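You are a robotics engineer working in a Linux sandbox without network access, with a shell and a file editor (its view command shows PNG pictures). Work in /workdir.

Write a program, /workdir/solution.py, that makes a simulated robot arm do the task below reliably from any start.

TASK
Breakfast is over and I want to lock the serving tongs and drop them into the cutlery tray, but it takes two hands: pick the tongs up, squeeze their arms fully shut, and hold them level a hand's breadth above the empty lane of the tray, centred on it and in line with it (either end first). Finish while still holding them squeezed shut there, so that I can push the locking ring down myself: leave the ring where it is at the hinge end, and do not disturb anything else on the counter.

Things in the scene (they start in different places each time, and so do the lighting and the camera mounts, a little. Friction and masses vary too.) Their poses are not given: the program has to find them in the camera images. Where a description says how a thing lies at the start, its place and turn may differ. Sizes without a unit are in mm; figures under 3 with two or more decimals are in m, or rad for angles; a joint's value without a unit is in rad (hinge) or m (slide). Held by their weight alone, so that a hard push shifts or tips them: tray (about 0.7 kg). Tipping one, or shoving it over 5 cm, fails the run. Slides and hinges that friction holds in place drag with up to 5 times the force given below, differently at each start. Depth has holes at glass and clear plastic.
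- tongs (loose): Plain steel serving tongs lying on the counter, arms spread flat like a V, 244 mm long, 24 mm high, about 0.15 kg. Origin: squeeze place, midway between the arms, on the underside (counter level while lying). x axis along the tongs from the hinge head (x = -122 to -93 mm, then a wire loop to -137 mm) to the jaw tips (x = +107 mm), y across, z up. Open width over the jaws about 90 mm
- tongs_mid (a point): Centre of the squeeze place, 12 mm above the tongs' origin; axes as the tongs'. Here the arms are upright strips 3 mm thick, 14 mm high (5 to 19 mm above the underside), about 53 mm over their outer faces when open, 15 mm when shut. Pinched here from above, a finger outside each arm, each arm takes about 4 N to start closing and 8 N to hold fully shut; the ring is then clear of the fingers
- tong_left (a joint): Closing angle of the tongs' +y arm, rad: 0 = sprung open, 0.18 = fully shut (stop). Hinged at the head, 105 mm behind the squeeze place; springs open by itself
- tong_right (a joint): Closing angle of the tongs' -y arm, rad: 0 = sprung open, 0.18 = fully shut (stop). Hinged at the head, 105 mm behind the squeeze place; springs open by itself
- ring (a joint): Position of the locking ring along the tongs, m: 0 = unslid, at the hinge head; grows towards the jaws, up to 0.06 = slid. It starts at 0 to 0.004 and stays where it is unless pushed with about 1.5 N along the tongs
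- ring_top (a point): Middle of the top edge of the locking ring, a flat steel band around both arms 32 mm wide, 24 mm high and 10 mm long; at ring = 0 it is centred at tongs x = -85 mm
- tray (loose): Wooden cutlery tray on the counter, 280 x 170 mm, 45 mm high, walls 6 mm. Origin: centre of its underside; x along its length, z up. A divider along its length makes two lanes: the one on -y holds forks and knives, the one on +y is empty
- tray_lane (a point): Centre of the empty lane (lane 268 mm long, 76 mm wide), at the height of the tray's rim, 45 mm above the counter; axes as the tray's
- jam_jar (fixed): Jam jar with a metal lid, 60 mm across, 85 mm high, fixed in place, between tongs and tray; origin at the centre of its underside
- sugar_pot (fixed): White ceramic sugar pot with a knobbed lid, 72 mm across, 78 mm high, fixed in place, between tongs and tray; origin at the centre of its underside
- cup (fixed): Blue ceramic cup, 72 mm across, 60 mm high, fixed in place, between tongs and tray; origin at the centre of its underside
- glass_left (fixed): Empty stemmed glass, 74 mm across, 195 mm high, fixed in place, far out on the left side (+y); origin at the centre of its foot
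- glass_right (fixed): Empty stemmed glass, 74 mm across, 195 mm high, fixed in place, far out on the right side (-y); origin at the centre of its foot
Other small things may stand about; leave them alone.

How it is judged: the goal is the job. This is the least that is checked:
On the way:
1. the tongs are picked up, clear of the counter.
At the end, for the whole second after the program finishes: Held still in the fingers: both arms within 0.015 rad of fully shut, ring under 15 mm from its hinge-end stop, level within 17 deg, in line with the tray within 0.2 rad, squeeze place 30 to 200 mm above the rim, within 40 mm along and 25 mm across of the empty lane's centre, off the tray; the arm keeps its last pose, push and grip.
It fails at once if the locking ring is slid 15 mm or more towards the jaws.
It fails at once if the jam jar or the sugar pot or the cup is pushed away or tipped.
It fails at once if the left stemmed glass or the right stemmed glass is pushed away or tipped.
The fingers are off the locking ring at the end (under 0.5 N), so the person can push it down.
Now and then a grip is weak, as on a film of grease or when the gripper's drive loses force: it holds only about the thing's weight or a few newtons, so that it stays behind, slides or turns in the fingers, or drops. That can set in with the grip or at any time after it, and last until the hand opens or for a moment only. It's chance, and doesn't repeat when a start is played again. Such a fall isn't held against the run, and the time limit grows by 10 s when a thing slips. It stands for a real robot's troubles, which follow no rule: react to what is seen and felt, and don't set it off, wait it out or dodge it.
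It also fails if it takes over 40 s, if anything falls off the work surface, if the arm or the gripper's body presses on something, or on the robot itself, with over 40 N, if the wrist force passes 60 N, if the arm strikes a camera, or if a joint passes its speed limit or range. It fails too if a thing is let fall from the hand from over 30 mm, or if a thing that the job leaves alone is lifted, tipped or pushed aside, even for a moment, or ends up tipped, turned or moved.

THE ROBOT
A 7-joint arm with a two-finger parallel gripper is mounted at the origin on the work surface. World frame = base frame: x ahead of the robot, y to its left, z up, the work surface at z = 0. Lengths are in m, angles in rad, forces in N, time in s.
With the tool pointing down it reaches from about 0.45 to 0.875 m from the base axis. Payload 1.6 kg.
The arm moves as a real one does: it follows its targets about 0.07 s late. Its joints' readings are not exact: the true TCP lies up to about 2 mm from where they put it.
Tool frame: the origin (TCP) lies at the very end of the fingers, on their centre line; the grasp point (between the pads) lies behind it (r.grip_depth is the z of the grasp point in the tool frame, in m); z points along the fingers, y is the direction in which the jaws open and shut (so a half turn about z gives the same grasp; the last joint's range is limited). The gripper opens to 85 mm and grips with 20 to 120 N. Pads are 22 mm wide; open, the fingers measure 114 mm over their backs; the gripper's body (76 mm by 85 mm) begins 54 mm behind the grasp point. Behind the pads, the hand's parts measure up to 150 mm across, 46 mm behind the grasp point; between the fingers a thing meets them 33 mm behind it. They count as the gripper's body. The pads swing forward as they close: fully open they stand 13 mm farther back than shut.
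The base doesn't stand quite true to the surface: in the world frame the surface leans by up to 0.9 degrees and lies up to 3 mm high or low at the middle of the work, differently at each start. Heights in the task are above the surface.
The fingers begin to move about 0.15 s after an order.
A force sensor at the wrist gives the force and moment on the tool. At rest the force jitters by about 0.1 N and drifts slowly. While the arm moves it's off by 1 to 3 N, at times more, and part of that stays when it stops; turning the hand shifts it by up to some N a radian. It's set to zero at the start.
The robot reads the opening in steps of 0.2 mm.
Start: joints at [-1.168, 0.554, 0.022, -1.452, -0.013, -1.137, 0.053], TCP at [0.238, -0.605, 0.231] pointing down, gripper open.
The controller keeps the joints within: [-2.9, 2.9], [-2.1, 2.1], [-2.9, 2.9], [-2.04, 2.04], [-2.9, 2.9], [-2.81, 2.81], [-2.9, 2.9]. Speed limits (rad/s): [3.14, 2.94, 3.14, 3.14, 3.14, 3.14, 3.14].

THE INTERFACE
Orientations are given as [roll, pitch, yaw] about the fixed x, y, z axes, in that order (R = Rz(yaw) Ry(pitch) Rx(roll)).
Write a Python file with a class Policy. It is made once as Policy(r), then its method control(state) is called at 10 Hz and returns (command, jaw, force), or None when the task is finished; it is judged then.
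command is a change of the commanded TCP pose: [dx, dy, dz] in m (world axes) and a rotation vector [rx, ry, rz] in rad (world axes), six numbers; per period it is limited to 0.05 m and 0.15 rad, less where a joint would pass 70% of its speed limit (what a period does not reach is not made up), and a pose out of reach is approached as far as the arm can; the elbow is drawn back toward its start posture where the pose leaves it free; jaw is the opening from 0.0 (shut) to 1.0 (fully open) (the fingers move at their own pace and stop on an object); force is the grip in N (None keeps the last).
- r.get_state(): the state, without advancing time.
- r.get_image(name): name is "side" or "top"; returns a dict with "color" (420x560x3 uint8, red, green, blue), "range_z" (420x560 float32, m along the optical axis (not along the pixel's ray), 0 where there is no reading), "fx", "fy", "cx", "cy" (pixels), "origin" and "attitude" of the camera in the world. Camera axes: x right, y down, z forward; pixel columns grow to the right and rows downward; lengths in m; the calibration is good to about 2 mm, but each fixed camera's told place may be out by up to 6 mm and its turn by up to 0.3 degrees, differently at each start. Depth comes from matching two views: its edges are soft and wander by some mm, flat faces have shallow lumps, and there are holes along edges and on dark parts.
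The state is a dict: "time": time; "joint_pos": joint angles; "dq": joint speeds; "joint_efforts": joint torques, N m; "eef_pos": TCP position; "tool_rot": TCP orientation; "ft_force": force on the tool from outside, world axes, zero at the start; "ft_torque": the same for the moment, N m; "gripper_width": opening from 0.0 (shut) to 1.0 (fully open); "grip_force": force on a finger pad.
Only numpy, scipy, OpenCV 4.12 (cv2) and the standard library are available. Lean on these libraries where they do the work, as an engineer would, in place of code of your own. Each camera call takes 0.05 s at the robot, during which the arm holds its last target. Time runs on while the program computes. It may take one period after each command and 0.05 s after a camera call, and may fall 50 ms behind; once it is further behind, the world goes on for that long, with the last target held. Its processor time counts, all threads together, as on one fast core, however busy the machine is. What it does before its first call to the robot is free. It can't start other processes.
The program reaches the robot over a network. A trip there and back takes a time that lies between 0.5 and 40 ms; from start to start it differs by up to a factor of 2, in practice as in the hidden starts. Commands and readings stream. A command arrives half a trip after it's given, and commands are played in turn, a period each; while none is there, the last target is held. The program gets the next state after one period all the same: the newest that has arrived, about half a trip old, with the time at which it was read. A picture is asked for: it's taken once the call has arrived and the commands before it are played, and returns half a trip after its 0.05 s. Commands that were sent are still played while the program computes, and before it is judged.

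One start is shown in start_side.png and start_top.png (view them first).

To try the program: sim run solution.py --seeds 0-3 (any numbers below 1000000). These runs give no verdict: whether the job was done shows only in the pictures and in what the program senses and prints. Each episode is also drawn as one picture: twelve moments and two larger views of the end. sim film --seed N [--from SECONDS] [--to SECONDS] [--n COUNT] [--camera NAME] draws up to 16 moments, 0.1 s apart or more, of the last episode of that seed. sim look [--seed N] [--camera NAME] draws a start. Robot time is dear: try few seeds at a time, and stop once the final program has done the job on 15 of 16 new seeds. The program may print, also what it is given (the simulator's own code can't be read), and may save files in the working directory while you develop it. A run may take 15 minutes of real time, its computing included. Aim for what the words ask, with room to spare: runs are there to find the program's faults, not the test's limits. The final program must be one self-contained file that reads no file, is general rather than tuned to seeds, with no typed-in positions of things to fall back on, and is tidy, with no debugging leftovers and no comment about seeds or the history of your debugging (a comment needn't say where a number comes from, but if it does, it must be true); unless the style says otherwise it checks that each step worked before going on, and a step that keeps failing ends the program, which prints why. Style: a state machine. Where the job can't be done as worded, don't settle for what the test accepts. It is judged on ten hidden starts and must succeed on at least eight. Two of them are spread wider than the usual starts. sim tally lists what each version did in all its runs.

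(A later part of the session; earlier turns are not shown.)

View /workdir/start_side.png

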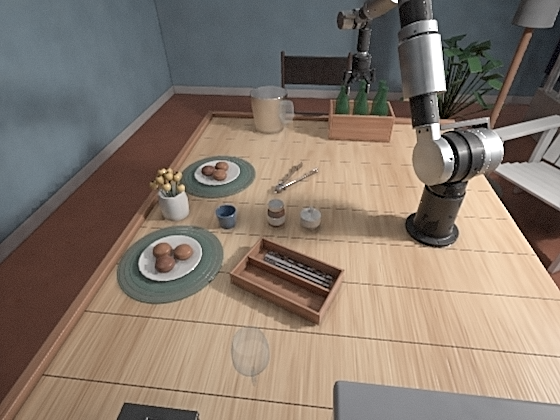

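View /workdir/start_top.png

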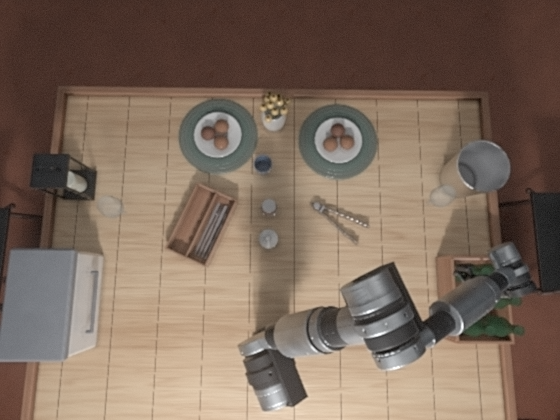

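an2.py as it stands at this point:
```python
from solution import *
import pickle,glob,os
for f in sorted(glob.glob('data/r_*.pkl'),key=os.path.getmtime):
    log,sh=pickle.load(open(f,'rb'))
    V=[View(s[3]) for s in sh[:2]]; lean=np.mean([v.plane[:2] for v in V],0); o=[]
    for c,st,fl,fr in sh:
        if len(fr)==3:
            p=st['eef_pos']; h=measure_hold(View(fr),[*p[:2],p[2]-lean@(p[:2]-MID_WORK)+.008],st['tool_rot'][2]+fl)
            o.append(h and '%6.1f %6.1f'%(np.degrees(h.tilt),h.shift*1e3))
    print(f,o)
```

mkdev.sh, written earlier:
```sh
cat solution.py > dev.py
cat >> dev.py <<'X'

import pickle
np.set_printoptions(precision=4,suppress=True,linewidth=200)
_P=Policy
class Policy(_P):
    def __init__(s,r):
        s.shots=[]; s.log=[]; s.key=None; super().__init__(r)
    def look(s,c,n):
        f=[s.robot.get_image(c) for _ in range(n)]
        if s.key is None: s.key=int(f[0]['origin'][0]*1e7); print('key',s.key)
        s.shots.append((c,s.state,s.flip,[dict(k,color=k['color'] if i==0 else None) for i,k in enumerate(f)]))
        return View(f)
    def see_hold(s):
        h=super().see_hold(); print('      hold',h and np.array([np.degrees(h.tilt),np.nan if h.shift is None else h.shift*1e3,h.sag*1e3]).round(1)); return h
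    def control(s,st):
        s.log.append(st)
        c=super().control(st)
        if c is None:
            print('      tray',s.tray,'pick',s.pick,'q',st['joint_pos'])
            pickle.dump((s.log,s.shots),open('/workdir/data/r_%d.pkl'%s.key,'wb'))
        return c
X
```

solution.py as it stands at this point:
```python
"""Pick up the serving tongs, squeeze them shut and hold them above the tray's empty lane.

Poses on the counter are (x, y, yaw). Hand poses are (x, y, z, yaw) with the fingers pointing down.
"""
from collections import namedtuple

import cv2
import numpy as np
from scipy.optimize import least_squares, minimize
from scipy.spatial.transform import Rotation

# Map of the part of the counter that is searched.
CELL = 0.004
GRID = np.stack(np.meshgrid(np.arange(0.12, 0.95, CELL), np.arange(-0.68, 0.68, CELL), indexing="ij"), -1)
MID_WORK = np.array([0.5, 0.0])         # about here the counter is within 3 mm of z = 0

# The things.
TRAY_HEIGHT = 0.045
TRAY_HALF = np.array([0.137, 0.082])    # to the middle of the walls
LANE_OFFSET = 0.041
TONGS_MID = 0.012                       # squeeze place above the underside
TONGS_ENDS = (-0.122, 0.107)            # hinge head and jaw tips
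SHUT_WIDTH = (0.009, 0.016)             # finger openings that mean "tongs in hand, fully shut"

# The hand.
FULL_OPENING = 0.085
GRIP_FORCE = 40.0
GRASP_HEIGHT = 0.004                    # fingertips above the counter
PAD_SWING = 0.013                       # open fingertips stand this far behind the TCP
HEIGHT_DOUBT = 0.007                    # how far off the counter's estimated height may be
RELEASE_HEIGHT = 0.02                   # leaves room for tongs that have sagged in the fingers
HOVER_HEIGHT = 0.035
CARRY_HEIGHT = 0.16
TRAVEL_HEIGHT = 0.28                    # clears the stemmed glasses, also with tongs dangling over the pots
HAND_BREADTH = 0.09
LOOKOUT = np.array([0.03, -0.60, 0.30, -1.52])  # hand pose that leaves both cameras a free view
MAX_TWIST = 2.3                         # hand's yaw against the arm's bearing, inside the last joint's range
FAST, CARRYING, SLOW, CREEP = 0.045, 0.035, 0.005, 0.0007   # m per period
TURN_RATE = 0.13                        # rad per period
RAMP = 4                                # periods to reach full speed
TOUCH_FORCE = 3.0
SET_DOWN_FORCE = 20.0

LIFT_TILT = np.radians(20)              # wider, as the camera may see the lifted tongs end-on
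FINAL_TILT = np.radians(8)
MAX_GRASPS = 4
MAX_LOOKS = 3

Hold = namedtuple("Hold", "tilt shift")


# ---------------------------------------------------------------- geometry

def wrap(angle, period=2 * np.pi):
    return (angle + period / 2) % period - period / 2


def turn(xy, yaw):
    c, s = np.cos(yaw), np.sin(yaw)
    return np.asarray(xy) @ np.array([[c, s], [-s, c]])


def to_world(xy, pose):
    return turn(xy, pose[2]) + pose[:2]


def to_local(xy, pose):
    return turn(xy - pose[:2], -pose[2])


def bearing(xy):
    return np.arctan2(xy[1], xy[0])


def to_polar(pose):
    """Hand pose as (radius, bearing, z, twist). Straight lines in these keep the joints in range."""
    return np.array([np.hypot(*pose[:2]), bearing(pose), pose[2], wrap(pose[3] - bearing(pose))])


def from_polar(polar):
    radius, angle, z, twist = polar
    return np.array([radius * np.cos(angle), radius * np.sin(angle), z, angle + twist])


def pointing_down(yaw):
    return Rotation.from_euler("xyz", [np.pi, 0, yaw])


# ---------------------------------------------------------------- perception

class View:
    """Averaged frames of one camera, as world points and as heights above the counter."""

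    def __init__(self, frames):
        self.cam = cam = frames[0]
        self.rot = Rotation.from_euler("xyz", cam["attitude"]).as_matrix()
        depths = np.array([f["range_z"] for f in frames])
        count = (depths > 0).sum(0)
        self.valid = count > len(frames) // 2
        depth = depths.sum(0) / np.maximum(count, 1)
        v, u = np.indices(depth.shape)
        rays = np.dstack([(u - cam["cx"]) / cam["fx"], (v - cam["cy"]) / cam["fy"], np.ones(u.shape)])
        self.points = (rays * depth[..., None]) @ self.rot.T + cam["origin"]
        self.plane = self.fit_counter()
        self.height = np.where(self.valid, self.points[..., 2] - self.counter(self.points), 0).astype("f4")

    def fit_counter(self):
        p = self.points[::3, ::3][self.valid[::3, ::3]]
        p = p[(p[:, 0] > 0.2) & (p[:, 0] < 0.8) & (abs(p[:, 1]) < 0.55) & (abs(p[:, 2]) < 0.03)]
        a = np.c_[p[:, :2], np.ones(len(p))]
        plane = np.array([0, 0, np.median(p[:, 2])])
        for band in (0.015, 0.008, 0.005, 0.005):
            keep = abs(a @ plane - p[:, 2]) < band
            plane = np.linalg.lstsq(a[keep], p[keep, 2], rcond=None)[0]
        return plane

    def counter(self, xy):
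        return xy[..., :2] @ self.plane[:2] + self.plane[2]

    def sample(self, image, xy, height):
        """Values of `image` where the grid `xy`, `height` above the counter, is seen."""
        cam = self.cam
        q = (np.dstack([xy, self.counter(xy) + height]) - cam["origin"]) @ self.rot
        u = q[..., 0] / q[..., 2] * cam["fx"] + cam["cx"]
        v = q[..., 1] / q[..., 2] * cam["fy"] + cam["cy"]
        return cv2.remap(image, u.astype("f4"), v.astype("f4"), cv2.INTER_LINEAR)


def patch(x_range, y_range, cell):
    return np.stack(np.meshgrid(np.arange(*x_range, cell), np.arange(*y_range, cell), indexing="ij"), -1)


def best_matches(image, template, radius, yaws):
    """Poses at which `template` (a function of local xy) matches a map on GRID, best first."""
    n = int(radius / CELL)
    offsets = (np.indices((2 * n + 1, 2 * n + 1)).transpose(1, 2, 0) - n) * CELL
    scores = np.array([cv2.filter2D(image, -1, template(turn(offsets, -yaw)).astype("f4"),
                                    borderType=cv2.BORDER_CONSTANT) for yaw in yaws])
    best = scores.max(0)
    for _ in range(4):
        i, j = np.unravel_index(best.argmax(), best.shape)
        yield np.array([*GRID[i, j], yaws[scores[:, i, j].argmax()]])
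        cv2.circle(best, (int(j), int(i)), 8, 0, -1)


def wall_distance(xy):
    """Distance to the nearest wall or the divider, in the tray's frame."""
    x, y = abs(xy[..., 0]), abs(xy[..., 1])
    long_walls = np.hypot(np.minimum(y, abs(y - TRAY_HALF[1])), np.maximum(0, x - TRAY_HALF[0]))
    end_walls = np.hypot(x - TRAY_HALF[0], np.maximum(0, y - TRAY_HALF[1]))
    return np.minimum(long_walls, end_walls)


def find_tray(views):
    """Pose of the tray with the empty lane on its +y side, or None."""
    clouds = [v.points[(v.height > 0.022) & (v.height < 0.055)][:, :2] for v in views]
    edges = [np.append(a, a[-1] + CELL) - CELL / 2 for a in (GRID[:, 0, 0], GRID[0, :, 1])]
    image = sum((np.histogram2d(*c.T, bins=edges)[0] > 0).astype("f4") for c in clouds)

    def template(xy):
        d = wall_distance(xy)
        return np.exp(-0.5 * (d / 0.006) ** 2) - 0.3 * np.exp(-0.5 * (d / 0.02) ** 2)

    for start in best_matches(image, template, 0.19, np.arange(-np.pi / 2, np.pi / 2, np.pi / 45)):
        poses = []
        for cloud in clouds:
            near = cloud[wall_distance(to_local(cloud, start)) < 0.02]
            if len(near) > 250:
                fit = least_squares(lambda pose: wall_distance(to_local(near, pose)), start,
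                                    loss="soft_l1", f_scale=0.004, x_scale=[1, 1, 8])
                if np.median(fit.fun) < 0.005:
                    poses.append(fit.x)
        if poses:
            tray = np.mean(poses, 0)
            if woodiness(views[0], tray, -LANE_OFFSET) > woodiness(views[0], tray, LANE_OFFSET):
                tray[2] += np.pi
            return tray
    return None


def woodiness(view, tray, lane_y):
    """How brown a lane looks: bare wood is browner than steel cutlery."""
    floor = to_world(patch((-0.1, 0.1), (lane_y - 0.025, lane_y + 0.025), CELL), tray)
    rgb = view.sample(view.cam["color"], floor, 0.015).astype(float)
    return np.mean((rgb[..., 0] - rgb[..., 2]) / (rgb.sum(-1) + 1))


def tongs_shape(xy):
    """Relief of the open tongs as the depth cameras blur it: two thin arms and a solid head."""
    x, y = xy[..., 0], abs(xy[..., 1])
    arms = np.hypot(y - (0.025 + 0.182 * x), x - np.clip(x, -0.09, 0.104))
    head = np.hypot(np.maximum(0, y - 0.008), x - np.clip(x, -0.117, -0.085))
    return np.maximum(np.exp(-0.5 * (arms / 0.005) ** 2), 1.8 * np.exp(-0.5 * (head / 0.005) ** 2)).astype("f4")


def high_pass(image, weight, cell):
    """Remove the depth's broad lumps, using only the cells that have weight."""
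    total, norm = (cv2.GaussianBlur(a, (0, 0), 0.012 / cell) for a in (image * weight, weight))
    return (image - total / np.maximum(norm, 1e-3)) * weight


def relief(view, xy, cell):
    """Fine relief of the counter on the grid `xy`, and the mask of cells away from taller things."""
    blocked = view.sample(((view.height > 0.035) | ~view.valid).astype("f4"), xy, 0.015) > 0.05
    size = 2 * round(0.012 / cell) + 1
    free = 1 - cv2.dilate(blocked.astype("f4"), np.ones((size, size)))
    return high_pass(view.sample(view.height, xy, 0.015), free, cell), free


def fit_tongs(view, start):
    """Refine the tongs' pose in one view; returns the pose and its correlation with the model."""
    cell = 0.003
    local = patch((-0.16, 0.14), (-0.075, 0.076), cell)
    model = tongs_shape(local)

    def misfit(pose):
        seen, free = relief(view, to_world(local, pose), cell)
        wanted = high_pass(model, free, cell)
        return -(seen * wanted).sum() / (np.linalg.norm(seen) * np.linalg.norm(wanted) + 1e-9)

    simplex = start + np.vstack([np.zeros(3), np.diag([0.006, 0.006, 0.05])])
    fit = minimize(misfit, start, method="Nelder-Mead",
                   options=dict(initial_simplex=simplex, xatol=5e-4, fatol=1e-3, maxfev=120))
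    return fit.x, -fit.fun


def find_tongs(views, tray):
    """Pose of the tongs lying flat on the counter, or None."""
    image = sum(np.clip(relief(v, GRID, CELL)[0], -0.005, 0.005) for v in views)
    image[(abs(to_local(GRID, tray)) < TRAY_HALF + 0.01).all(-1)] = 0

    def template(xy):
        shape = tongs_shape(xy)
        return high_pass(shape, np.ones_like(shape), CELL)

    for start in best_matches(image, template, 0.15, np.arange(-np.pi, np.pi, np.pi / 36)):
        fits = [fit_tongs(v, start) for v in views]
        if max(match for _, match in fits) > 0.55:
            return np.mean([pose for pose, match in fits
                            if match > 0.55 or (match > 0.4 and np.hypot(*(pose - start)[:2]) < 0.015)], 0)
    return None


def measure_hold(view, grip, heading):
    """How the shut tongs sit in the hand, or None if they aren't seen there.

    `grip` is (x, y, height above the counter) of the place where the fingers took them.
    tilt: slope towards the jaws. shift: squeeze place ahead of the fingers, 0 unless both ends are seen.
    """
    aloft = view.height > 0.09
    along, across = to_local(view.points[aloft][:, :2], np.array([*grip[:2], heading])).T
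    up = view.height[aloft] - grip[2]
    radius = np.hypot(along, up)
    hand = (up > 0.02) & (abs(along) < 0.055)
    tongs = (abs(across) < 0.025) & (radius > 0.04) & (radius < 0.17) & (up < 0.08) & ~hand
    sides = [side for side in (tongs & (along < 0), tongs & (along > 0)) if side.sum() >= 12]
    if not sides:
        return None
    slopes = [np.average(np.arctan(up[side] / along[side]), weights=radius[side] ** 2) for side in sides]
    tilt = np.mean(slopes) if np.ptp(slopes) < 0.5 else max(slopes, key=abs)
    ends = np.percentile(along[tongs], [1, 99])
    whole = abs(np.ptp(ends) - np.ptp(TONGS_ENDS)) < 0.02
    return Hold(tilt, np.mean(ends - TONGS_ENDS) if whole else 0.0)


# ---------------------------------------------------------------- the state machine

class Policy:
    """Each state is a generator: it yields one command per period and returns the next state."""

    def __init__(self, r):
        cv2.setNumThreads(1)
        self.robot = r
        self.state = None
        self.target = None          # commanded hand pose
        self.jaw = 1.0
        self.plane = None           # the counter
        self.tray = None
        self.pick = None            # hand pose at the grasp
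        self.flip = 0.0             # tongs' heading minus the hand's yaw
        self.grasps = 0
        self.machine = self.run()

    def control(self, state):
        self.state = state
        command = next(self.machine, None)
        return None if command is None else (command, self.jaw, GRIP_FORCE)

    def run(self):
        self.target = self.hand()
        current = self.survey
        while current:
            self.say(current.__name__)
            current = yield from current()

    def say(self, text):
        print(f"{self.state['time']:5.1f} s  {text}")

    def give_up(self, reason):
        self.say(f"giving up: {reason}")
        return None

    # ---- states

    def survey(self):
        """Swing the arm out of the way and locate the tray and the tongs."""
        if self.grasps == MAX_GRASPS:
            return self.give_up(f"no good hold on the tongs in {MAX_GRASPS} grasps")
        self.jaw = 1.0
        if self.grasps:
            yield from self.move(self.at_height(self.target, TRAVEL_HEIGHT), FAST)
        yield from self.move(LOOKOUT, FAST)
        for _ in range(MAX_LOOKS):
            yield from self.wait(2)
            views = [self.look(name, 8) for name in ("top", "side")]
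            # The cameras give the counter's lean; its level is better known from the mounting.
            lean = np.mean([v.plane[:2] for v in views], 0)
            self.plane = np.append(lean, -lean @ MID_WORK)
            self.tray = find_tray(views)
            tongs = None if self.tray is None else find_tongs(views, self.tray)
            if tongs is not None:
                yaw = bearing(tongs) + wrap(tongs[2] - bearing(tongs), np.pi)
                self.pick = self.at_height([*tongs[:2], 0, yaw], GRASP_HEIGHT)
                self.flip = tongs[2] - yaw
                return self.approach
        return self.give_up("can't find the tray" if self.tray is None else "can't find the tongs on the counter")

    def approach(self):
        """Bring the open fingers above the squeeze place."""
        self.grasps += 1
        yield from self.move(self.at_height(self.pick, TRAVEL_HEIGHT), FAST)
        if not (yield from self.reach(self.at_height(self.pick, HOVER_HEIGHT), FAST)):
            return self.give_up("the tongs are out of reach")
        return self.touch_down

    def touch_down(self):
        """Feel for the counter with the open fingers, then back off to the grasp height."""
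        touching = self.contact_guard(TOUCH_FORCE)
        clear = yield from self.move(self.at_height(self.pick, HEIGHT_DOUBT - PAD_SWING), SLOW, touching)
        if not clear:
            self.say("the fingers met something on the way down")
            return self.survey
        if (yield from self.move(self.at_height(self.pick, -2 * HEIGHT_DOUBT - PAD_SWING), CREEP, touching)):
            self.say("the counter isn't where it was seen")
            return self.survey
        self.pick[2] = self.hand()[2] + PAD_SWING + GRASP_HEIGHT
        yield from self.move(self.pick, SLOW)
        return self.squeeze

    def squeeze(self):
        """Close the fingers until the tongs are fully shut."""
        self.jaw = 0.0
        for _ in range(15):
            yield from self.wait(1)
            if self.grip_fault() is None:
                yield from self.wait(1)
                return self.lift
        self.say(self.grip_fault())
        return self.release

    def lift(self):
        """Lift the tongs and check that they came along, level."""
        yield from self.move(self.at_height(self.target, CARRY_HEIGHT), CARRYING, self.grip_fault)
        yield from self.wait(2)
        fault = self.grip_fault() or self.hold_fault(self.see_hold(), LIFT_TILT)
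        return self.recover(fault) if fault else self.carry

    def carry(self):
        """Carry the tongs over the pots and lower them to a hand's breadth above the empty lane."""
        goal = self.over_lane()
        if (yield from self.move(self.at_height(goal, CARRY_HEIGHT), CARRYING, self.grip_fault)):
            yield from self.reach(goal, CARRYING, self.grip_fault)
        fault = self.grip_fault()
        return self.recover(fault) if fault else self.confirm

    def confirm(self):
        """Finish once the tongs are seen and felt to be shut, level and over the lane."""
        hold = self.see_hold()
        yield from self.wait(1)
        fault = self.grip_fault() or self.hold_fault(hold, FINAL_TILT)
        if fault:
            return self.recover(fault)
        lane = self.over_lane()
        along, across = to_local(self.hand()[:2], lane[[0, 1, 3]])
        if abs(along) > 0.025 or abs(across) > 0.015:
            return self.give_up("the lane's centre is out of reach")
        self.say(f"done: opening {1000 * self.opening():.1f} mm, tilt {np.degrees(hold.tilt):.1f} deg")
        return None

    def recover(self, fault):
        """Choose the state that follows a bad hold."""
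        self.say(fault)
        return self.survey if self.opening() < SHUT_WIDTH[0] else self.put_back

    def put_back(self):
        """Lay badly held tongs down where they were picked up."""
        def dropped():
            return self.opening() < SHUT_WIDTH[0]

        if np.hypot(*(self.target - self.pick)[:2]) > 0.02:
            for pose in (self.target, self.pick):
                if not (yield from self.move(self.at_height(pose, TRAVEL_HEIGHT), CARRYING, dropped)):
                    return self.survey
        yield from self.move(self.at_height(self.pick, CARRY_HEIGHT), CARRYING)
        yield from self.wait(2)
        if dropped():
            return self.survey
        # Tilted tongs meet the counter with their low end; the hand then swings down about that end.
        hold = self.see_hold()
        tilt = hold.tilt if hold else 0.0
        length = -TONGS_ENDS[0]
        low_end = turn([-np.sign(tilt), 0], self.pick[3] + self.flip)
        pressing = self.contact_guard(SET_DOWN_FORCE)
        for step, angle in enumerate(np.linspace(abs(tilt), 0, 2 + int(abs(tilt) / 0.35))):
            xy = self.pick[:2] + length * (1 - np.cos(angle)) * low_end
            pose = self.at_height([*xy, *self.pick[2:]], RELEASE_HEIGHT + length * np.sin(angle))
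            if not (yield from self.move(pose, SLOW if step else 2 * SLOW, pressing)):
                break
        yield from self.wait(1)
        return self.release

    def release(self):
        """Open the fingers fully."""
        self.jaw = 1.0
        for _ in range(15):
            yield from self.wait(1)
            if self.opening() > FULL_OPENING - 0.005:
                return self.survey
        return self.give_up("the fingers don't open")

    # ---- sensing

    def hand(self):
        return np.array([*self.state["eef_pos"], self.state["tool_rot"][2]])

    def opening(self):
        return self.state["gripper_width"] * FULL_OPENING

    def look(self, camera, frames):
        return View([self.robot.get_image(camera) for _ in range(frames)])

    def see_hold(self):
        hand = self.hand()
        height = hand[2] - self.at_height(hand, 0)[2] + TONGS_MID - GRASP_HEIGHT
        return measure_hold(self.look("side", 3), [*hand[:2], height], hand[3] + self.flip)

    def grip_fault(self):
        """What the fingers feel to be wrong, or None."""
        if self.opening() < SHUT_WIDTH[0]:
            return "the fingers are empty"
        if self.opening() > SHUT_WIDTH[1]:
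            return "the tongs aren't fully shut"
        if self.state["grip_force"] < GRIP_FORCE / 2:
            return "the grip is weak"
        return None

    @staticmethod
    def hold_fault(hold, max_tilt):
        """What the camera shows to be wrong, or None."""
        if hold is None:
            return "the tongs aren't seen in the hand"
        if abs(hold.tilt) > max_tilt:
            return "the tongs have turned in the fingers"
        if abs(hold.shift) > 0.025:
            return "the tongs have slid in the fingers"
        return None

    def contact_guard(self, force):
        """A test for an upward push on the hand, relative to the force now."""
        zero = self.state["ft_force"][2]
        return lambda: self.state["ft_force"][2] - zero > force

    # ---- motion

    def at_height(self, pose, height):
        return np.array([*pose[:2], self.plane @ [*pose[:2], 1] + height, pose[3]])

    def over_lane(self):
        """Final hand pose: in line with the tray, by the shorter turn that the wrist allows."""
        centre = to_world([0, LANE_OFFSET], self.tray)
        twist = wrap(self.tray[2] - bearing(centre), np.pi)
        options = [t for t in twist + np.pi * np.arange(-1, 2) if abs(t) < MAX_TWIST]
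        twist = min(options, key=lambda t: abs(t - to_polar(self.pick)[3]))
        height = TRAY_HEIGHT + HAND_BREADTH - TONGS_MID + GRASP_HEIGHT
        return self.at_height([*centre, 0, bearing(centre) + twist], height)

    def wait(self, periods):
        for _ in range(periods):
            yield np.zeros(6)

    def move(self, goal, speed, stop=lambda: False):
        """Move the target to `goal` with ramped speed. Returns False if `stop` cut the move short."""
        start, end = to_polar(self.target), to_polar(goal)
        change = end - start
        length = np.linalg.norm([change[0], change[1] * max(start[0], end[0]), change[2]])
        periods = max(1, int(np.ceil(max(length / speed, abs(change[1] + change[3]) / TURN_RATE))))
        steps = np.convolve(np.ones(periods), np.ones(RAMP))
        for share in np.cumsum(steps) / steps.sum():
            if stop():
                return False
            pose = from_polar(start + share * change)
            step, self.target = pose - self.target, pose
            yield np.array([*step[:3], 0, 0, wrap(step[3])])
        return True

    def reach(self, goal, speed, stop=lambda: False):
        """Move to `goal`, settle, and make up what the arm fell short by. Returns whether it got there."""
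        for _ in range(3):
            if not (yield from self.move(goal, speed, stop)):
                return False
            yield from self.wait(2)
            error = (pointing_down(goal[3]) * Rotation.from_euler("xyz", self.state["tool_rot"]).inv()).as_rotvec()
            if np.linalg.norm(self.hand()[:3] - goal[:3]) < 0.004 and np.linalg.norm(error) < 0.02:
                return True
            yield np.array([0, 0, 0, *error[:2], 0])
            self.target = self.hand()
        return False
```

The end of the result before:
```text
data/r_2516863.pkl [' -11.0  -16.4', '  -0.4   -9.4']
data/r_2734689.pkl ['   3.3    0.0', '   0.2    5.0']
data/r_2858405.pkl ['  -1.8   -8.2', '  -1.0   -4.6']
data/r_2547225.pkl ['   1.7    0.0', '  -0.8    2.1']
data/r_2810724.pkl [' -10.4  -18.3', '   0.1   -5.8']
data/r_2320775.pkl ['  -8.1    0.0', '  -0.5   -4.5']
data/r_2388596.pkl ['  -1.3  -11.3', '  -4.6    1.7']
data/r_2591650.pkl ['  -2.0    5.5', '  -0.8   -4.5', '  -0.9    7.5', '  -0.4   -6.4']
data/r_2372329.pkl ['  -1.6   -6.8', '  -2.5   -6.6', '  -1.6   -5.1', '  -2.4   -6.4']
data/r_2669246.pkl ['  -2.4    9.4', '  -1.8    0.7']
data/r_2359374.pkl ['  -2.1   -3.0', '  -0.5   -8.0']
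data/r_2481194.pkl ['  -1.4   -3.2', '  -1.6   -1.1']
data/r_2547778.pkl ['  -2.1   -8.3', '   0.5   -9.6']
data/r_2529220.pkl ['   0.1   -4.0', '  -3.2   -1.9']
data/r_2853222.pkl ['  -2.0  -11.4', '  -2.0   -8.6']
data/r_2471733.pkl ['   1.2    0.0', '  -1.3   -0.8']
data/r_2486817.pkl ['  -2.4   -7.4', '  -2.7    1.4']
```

```bash
cd /workdir; cat > an3.py <<'E'
from solution import *
import pickle,glob,os
T=[]
for f in sorted(glob.glob('data/r_*.pkl'),key=os.path.getmtime)[:12]:
    log,sh=pickle.load(open(f,'rb'))
    V=[View(s[3]) for s in sh[:2]]; lean=np.mean([v.plane[:2] for v in V],0); o=[]
    for c,st,fl,fr in sh[2:4]:
        p=st['eef_pos']; v=View(fr); h=p[2]-lean@(p[:2]-MID_WORK)+.008
        a,c=to_local(v.points[...,:2],np.array([*p[:2],st['tool_rot'][2]+fl])).transpose(2,0,1); u=v.height-h
        m=(abs(c)<.025)&(abs(a)<.16)&(abs(u)<.07)
        im=np.full((210,480,3),255,'u1'); im[105]=200; im[:,240]=200; im[-1]=0;im[:,-1]=0
        for x,y in zip(a[m],u[m]): cv2.circle(im,(int(240+x*1500),int(105-y*1500)),1,(160,0,0),-1)
        T.append(im)
cv2.imwrite('a.png',np.vstack([np.hstack(T[i:i+4]) for i in range(0,24,4)]))
E
python3 an3.py
```

View /workdir/a.png

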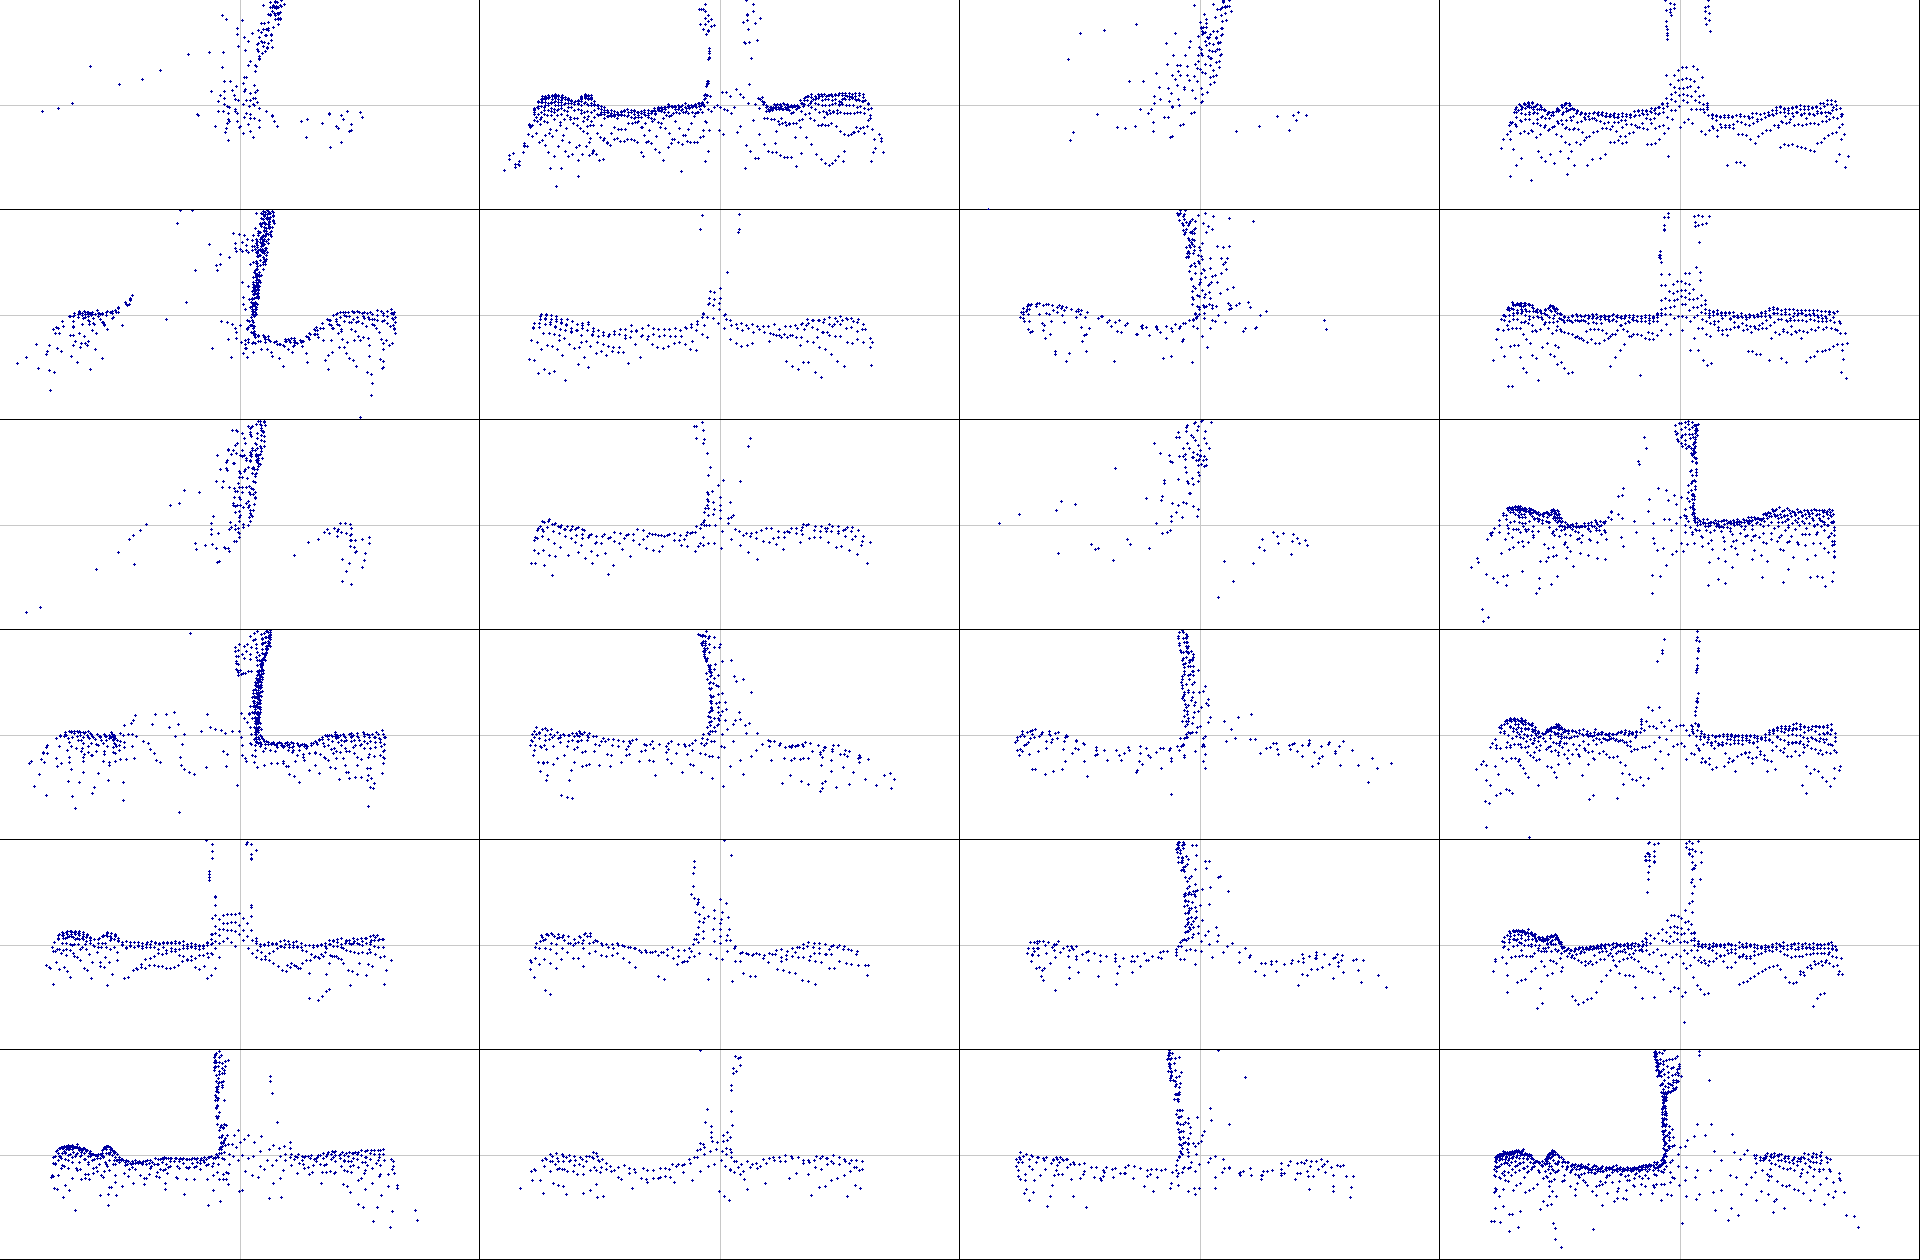

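```bash
cd /workdir; python3 - <<'E'
s=open('solution.py').read()
def rep(a,b):
    global s
    assert a in s,a
    s=s.replace(a,b)
a=s.index("    sides = [side for"); b=s.index("    tilt = np.mean(slopes)")
s=s[:a]+'''    # Soft depth edges smear points downward, so each end's slope comes from its upper envelope.
    slopes = [sign * np.percentile(np.arcsin(up[side] / radius[side]), 80)
              for sign in (-1, 1) if (side := tongs & (sign * along > 0)).sum() >= 20]
    if not slopes:
        return None
'''+s[b:]
rep('''        fault = self.grip_fault() or self.hold_fault(self.see_hold(), LIFT_TILT)
''','''        hold = self.see_hold()      # seen end-on the tongs may not show; the fingers' feel then decides
        fault = self.grip_fault() or (hold and self.hold_fault(hold, LIFT_TILT))
''')
rep("abs(hold.shift) > 0.025","abs(hold.shift) > 0.028")
rep("np.radians(8)","np.radians(10)")
rep("np.radians(20)","np.radians(16)")
rep("CARRY_HEIGHT = 0.16\n","HAND_BREADTH = 0.10\nCARRY_HEIGHT = TRAY_HEIGHT + HAND_BREADTH - TONGS_MID + GRASP_HEIGHT    # also well above the pots\n")
rep("HAND_BREADTH = 0.09\n","")
rep('''        """Carry the tongs over the pots and lower them to a hand's breadth above the empty lane."""
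        goal = self.over_lane()
        if (yield from self.move(self.at_height(goal, CARRY_HEIGHT), CARRYING, self.grip_fault)):
            yield from self.reach(goal, CARRYING, self.grip_fault)
        fault = self.grip_fault()
        return self.recover(fault) if fault else self.confirm
''','''        """Carry the tongs over the pots to a hand's breadth above the empty lane."""
        yield from self.reach(self.over_lane(), CARRYING, self.grip_fault)
        fault = self.grip_fault()
        return self.recover(fault) if fault else self.confirm
''')
rep('''        height = TRAY_HEIGHT + HAND_BREADTH - TONGS_MID + GRASP_HEIGHT
        return self.at_height([*centre, 0, bearing(centre) + twist], height)''','''        return self.at_height([*centre, 0, bearing(centre) + twist], CARRY_HEIGHT)''')
open('solution.py','w').write(s)
m=open('mkdev.sh').read()
m=m.replace("[dict(k,color=k['color'] if i==0 else None) for i,k in enumerate(f)]","[dict(f[0],range_z=np.where((Z>0).sum(0)>n//2,Z.sum(0)/np.maximum((Z>0).sum(0),1),0).astype('f4'))]").replace("        s.shots.append","        Z=np.array([k['range_z'] for k in f])\n        s.shots.append")
open('mkdev.sh','w').write(m)
E
python3 an2.py; mkdir -p old; mv data/r_* old/
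sh mkdev.sh; sim run dev.py --seeds 26-35 | grep -v drawn | grep -Ev ' s  (approach|carry|lift|confirm|touch_down|squeeze)$|printed'
```

```text
data/r_2516863.pkl [None, '   0.7   -9.4']
data/r_2734689.pkl [None, '  -0.0    5.0']
data/r_2858405.pkl ['  -0.7   -8.2', '   0.1   -4.6']
data/r_2547225.pkl ['  -2.7    0.0', '  -0.4    2.1']
data/r_2810724.pkl ['  -4.0  -18.3', '  -0.0   -5.8']
data/r_2320775.pkl [None, '   0.0   -4.5']
data/r_2388596.pkl ['  -0.6  -11.3', '  -3.8    1.7']
data/r_2591650.pkl ['  -2.4    5.5', '  -0.2   -4.5', '   0.1    7.5', '   0.3   -6.4']
data/r_2372329.pkl ['  -0.7   -6.8', '  -2.1   -6.6', '  -1.0   -5.1', '  -1.3   -6.4']
data/r_2669246.pkl ['  -2.5    9.4', '  -1.7    0.7']
data/r_2359374.pkl ['  -0.8   -3.0', '  -0.3   -8.0']
data/r_2481194.pkl ['  -1.3   -3.2', '  -0.5   -1.1']
data/r_2547778.pkl ['  -1.6   -8.3', '  -0.2   -9.6']
data/r_2529220.pkl ['  -0.4   -4.0', '  -2.9   -1.9']
data/r_2853222.pkl ['  -0.5  -11.4', '  -1.8   -8.6']
data/r_2471733.pkl ['  -4.6    0.0', '  -1.2   -0.8']
data/r_2486817.pkl ['  -1.5   -7.4', '  -3.4    1.4']
seed 26: ran (14.78 s, 0.43 s of it while the program computed)
  peaks (forces smoothed over 0.04 s; joint_speed as a share of its limit): {'wrist_N': 17.49, 'joint_speed': 0.3}
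      0.0 s  survey
    key 2740062
          hold [-2.4  4.1]
          hold [ 0.6 -0.3]
     13.5 s  done: opening 13.1 mm, tilt 0.6 deg
          tray [ 0.4085  0.3733 -0.6016] pick [ 0.473  -0.3076  0.0041 -1.8309] q [ 0.6613  0.5344  0.1974 -1.7533 -0.1314 -0.8669  1.5195]
seed 27: ran (15.1 s, 0.41 s of it while the program computed)
  peaks (forces smoothed over 0.04 s; joint_speed as a share of its limit): {'wrist_N': 21.02, 'joint_speed': 0.27}
      0.0 s  survey
    key 2304746
          hold [-0.6 -7.5]
          hold [-0.5  0.4]
     13.8 s  done: opening 13.0 mm, tilt -0.5 deg
          tray [ 0.4263 -0.2533 -0.3558] pick [ 0.5379  0.2878  0.0107 -0.4753] q [-0.3364  0.4299 -0.0795 -1.9606  0.0485 -0.753  -0.0882]
seed 28: ran (14.17 s, 0.44 s of it while the program computed)
  peaks (forces smoothed over 0.04 s; joint_speed as a share of its limit): {'wrist_N': 19.19, 'joint_speed': 0.32}
      0.0 s  survey
    key 2532786
          hold [ 0.2 -3. ]
          hold [-1.7 -3.6]
     12.9 s  done: opening 13.1 mm, tilt -1.7 deg
          tray [0.3582 0.2859 0.5415] pick [ 0.5595 -0.2162  0.008  -0.7357] q [ 0.8543  0.3832 -0.0432 -2.0315  0.0245 -0.7282  0.2542]
seed 29: ran (13.94 s, 0.4 s of it while the program computed)
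  peaks (forces smoothed over 0.04 s; joint_speed as a share of its limit): {'wrist_N': 20.11, 'joint_speed': 0.3}
      0.0 s  survey
    key 2688716
          hold None
          hold [-0.6  2.9]
     12.6 s  done: opening 13.1 mm, tilt -0.6 deg
          tray [ 0.4747  0.2042 -0.1448] pick [ 0.4594 -0.2286  0.0088 -1.3599] q [ 0.377   0.4574  0.1903 -1.8989 -0.1173 -0.7962  0.7756]
seed 30: ran (15.02 s, 0.42 s of it while the program computed)
  peaks (forces smoothed over 0.04 s; joint_speed as a share of its limit): {'wrist_N': 21.69, 'joint_speed': 0.38}
      0.0 s  survey
    key 2315609
          hold [-6.1 -3.2]
          hold [ -0.1 -14.2]
     13.7 s  done: opening 13.1 mm, tilt -0.1 deg
          tray [ 0.5072 -0.2567 -0.3127] pick [ 0.4431  0.1895  0.0017 -1.0932] q [-0.341   0.5179 -0.008  -1.7842  0.0053 -0.8404 -0.04  ]
seed 31: ran (14.19 s, 0.45 s of it while the program computed)
  peaks (forces smoothed over 0.04 s; joint_speed as a share of its limit): {'wrist_N': 24.12, 'joint_speed': 0.31}
      0.0 s  survey
    key 2233180
          hold [ -2.1 -13.1]
          hold [ 1.4 -3.3]
     12.9 s  done: opening 13.1 mm, tilt 1.4 deg
          tray [ 0.4499  0.2576 -0.3962] pick [ 0.4311 -0.2364  0.0035  0.3429] q [ 0.3421  0.4545  0.3632 -1.9028 -0.2145 -0.8228 -1.9271]
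seed 32: ran (15.35 s, 0.38 s of it while the program computed)
  peaks (forces smoothed over 0.04 s; joint_speed as a share of its limit): {'wrist_N': 20.95, 'joint_speed': 0.28}
      0.0 s  survey
    key 2493485
          hold [-1.5  0. ]
          hold [-1.4  1.1]
     14.0 s  done: opening 13.1 mm, tilt -1.4 deg
          tray [ 0.4763 -0.263   0.2045] pick [0.4905 0.3059 0.0064 1.4118] q [-0.1707  0.5246 -0.2996 -1.8387  0.2061 -0.8084 -0.7798]
seed 33: ran (15.82 s, 0.39 s of it while the program computed)
  peaks (forces smoothed over 0.04 s; joint_speed as a share of its limit): {'wrist_N': 21.61, 'joint_speed': 0.27}
      0.0 s  survey
    key 2813580
          hold [-0.4 -4.3]
          hold [-1.2 -9.1]
     14.5 s  done: opening 13.1 mm, tilt -1.2 deg
          tray [ 0.4766 -0.2859  0.0532] pick [ 0.4932  0.3318  0.0029 -0.1154] q [-0.3875  0.4828 -0.0502 -1.8538  0.0324 -0.806  -0.5077]
seed 34: ran (15.32 s, 0.41 s of it while the program computed)
  peaks (forces smoothed over 0.04 s; joint_speed as a share of its limit): {'wrist_N': 22.2, 'joint_speed': 0.65}
      0.0 s  survey
    key 2497418
          hold [ 0.3 -7.2]
          hold [-0.5 -6.5]
     14.0 s  done: opening 13.1 mm, tilt -0.5 deg
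          tray [ 0.4974 -0.2659 -0.226 ] pick [ 0.422   0.1864  0.0029 -0.153 ] q [-0.1503  0.5828 -0.3121 -1.739   0.2253 -0.8552 -0.3376]
seed 35: ran (15.05 s, 0.41 s of it while the program computed)
  peaks (forces smoothed over 0.04 s; joint_speed as a share of its limit): {'wrist_N': 19.82, 'joint_speed': 0.28}
      0.0 s  survey
    key 2638679
          hold [-1.7  0.2]
          hold [-1.8  8.7]
     13.7 s  done: opening 13.1 mm, tilt -1.8 deg
          tray [ 0.4983 -0.2532  0.4996] pick [ 0.552   0.1397  0.0064 -0.446 ] q [-0.0541  0.5887 -0.4532 -1.7847  0.3311 -0.844   1.979 ]
10 run
```

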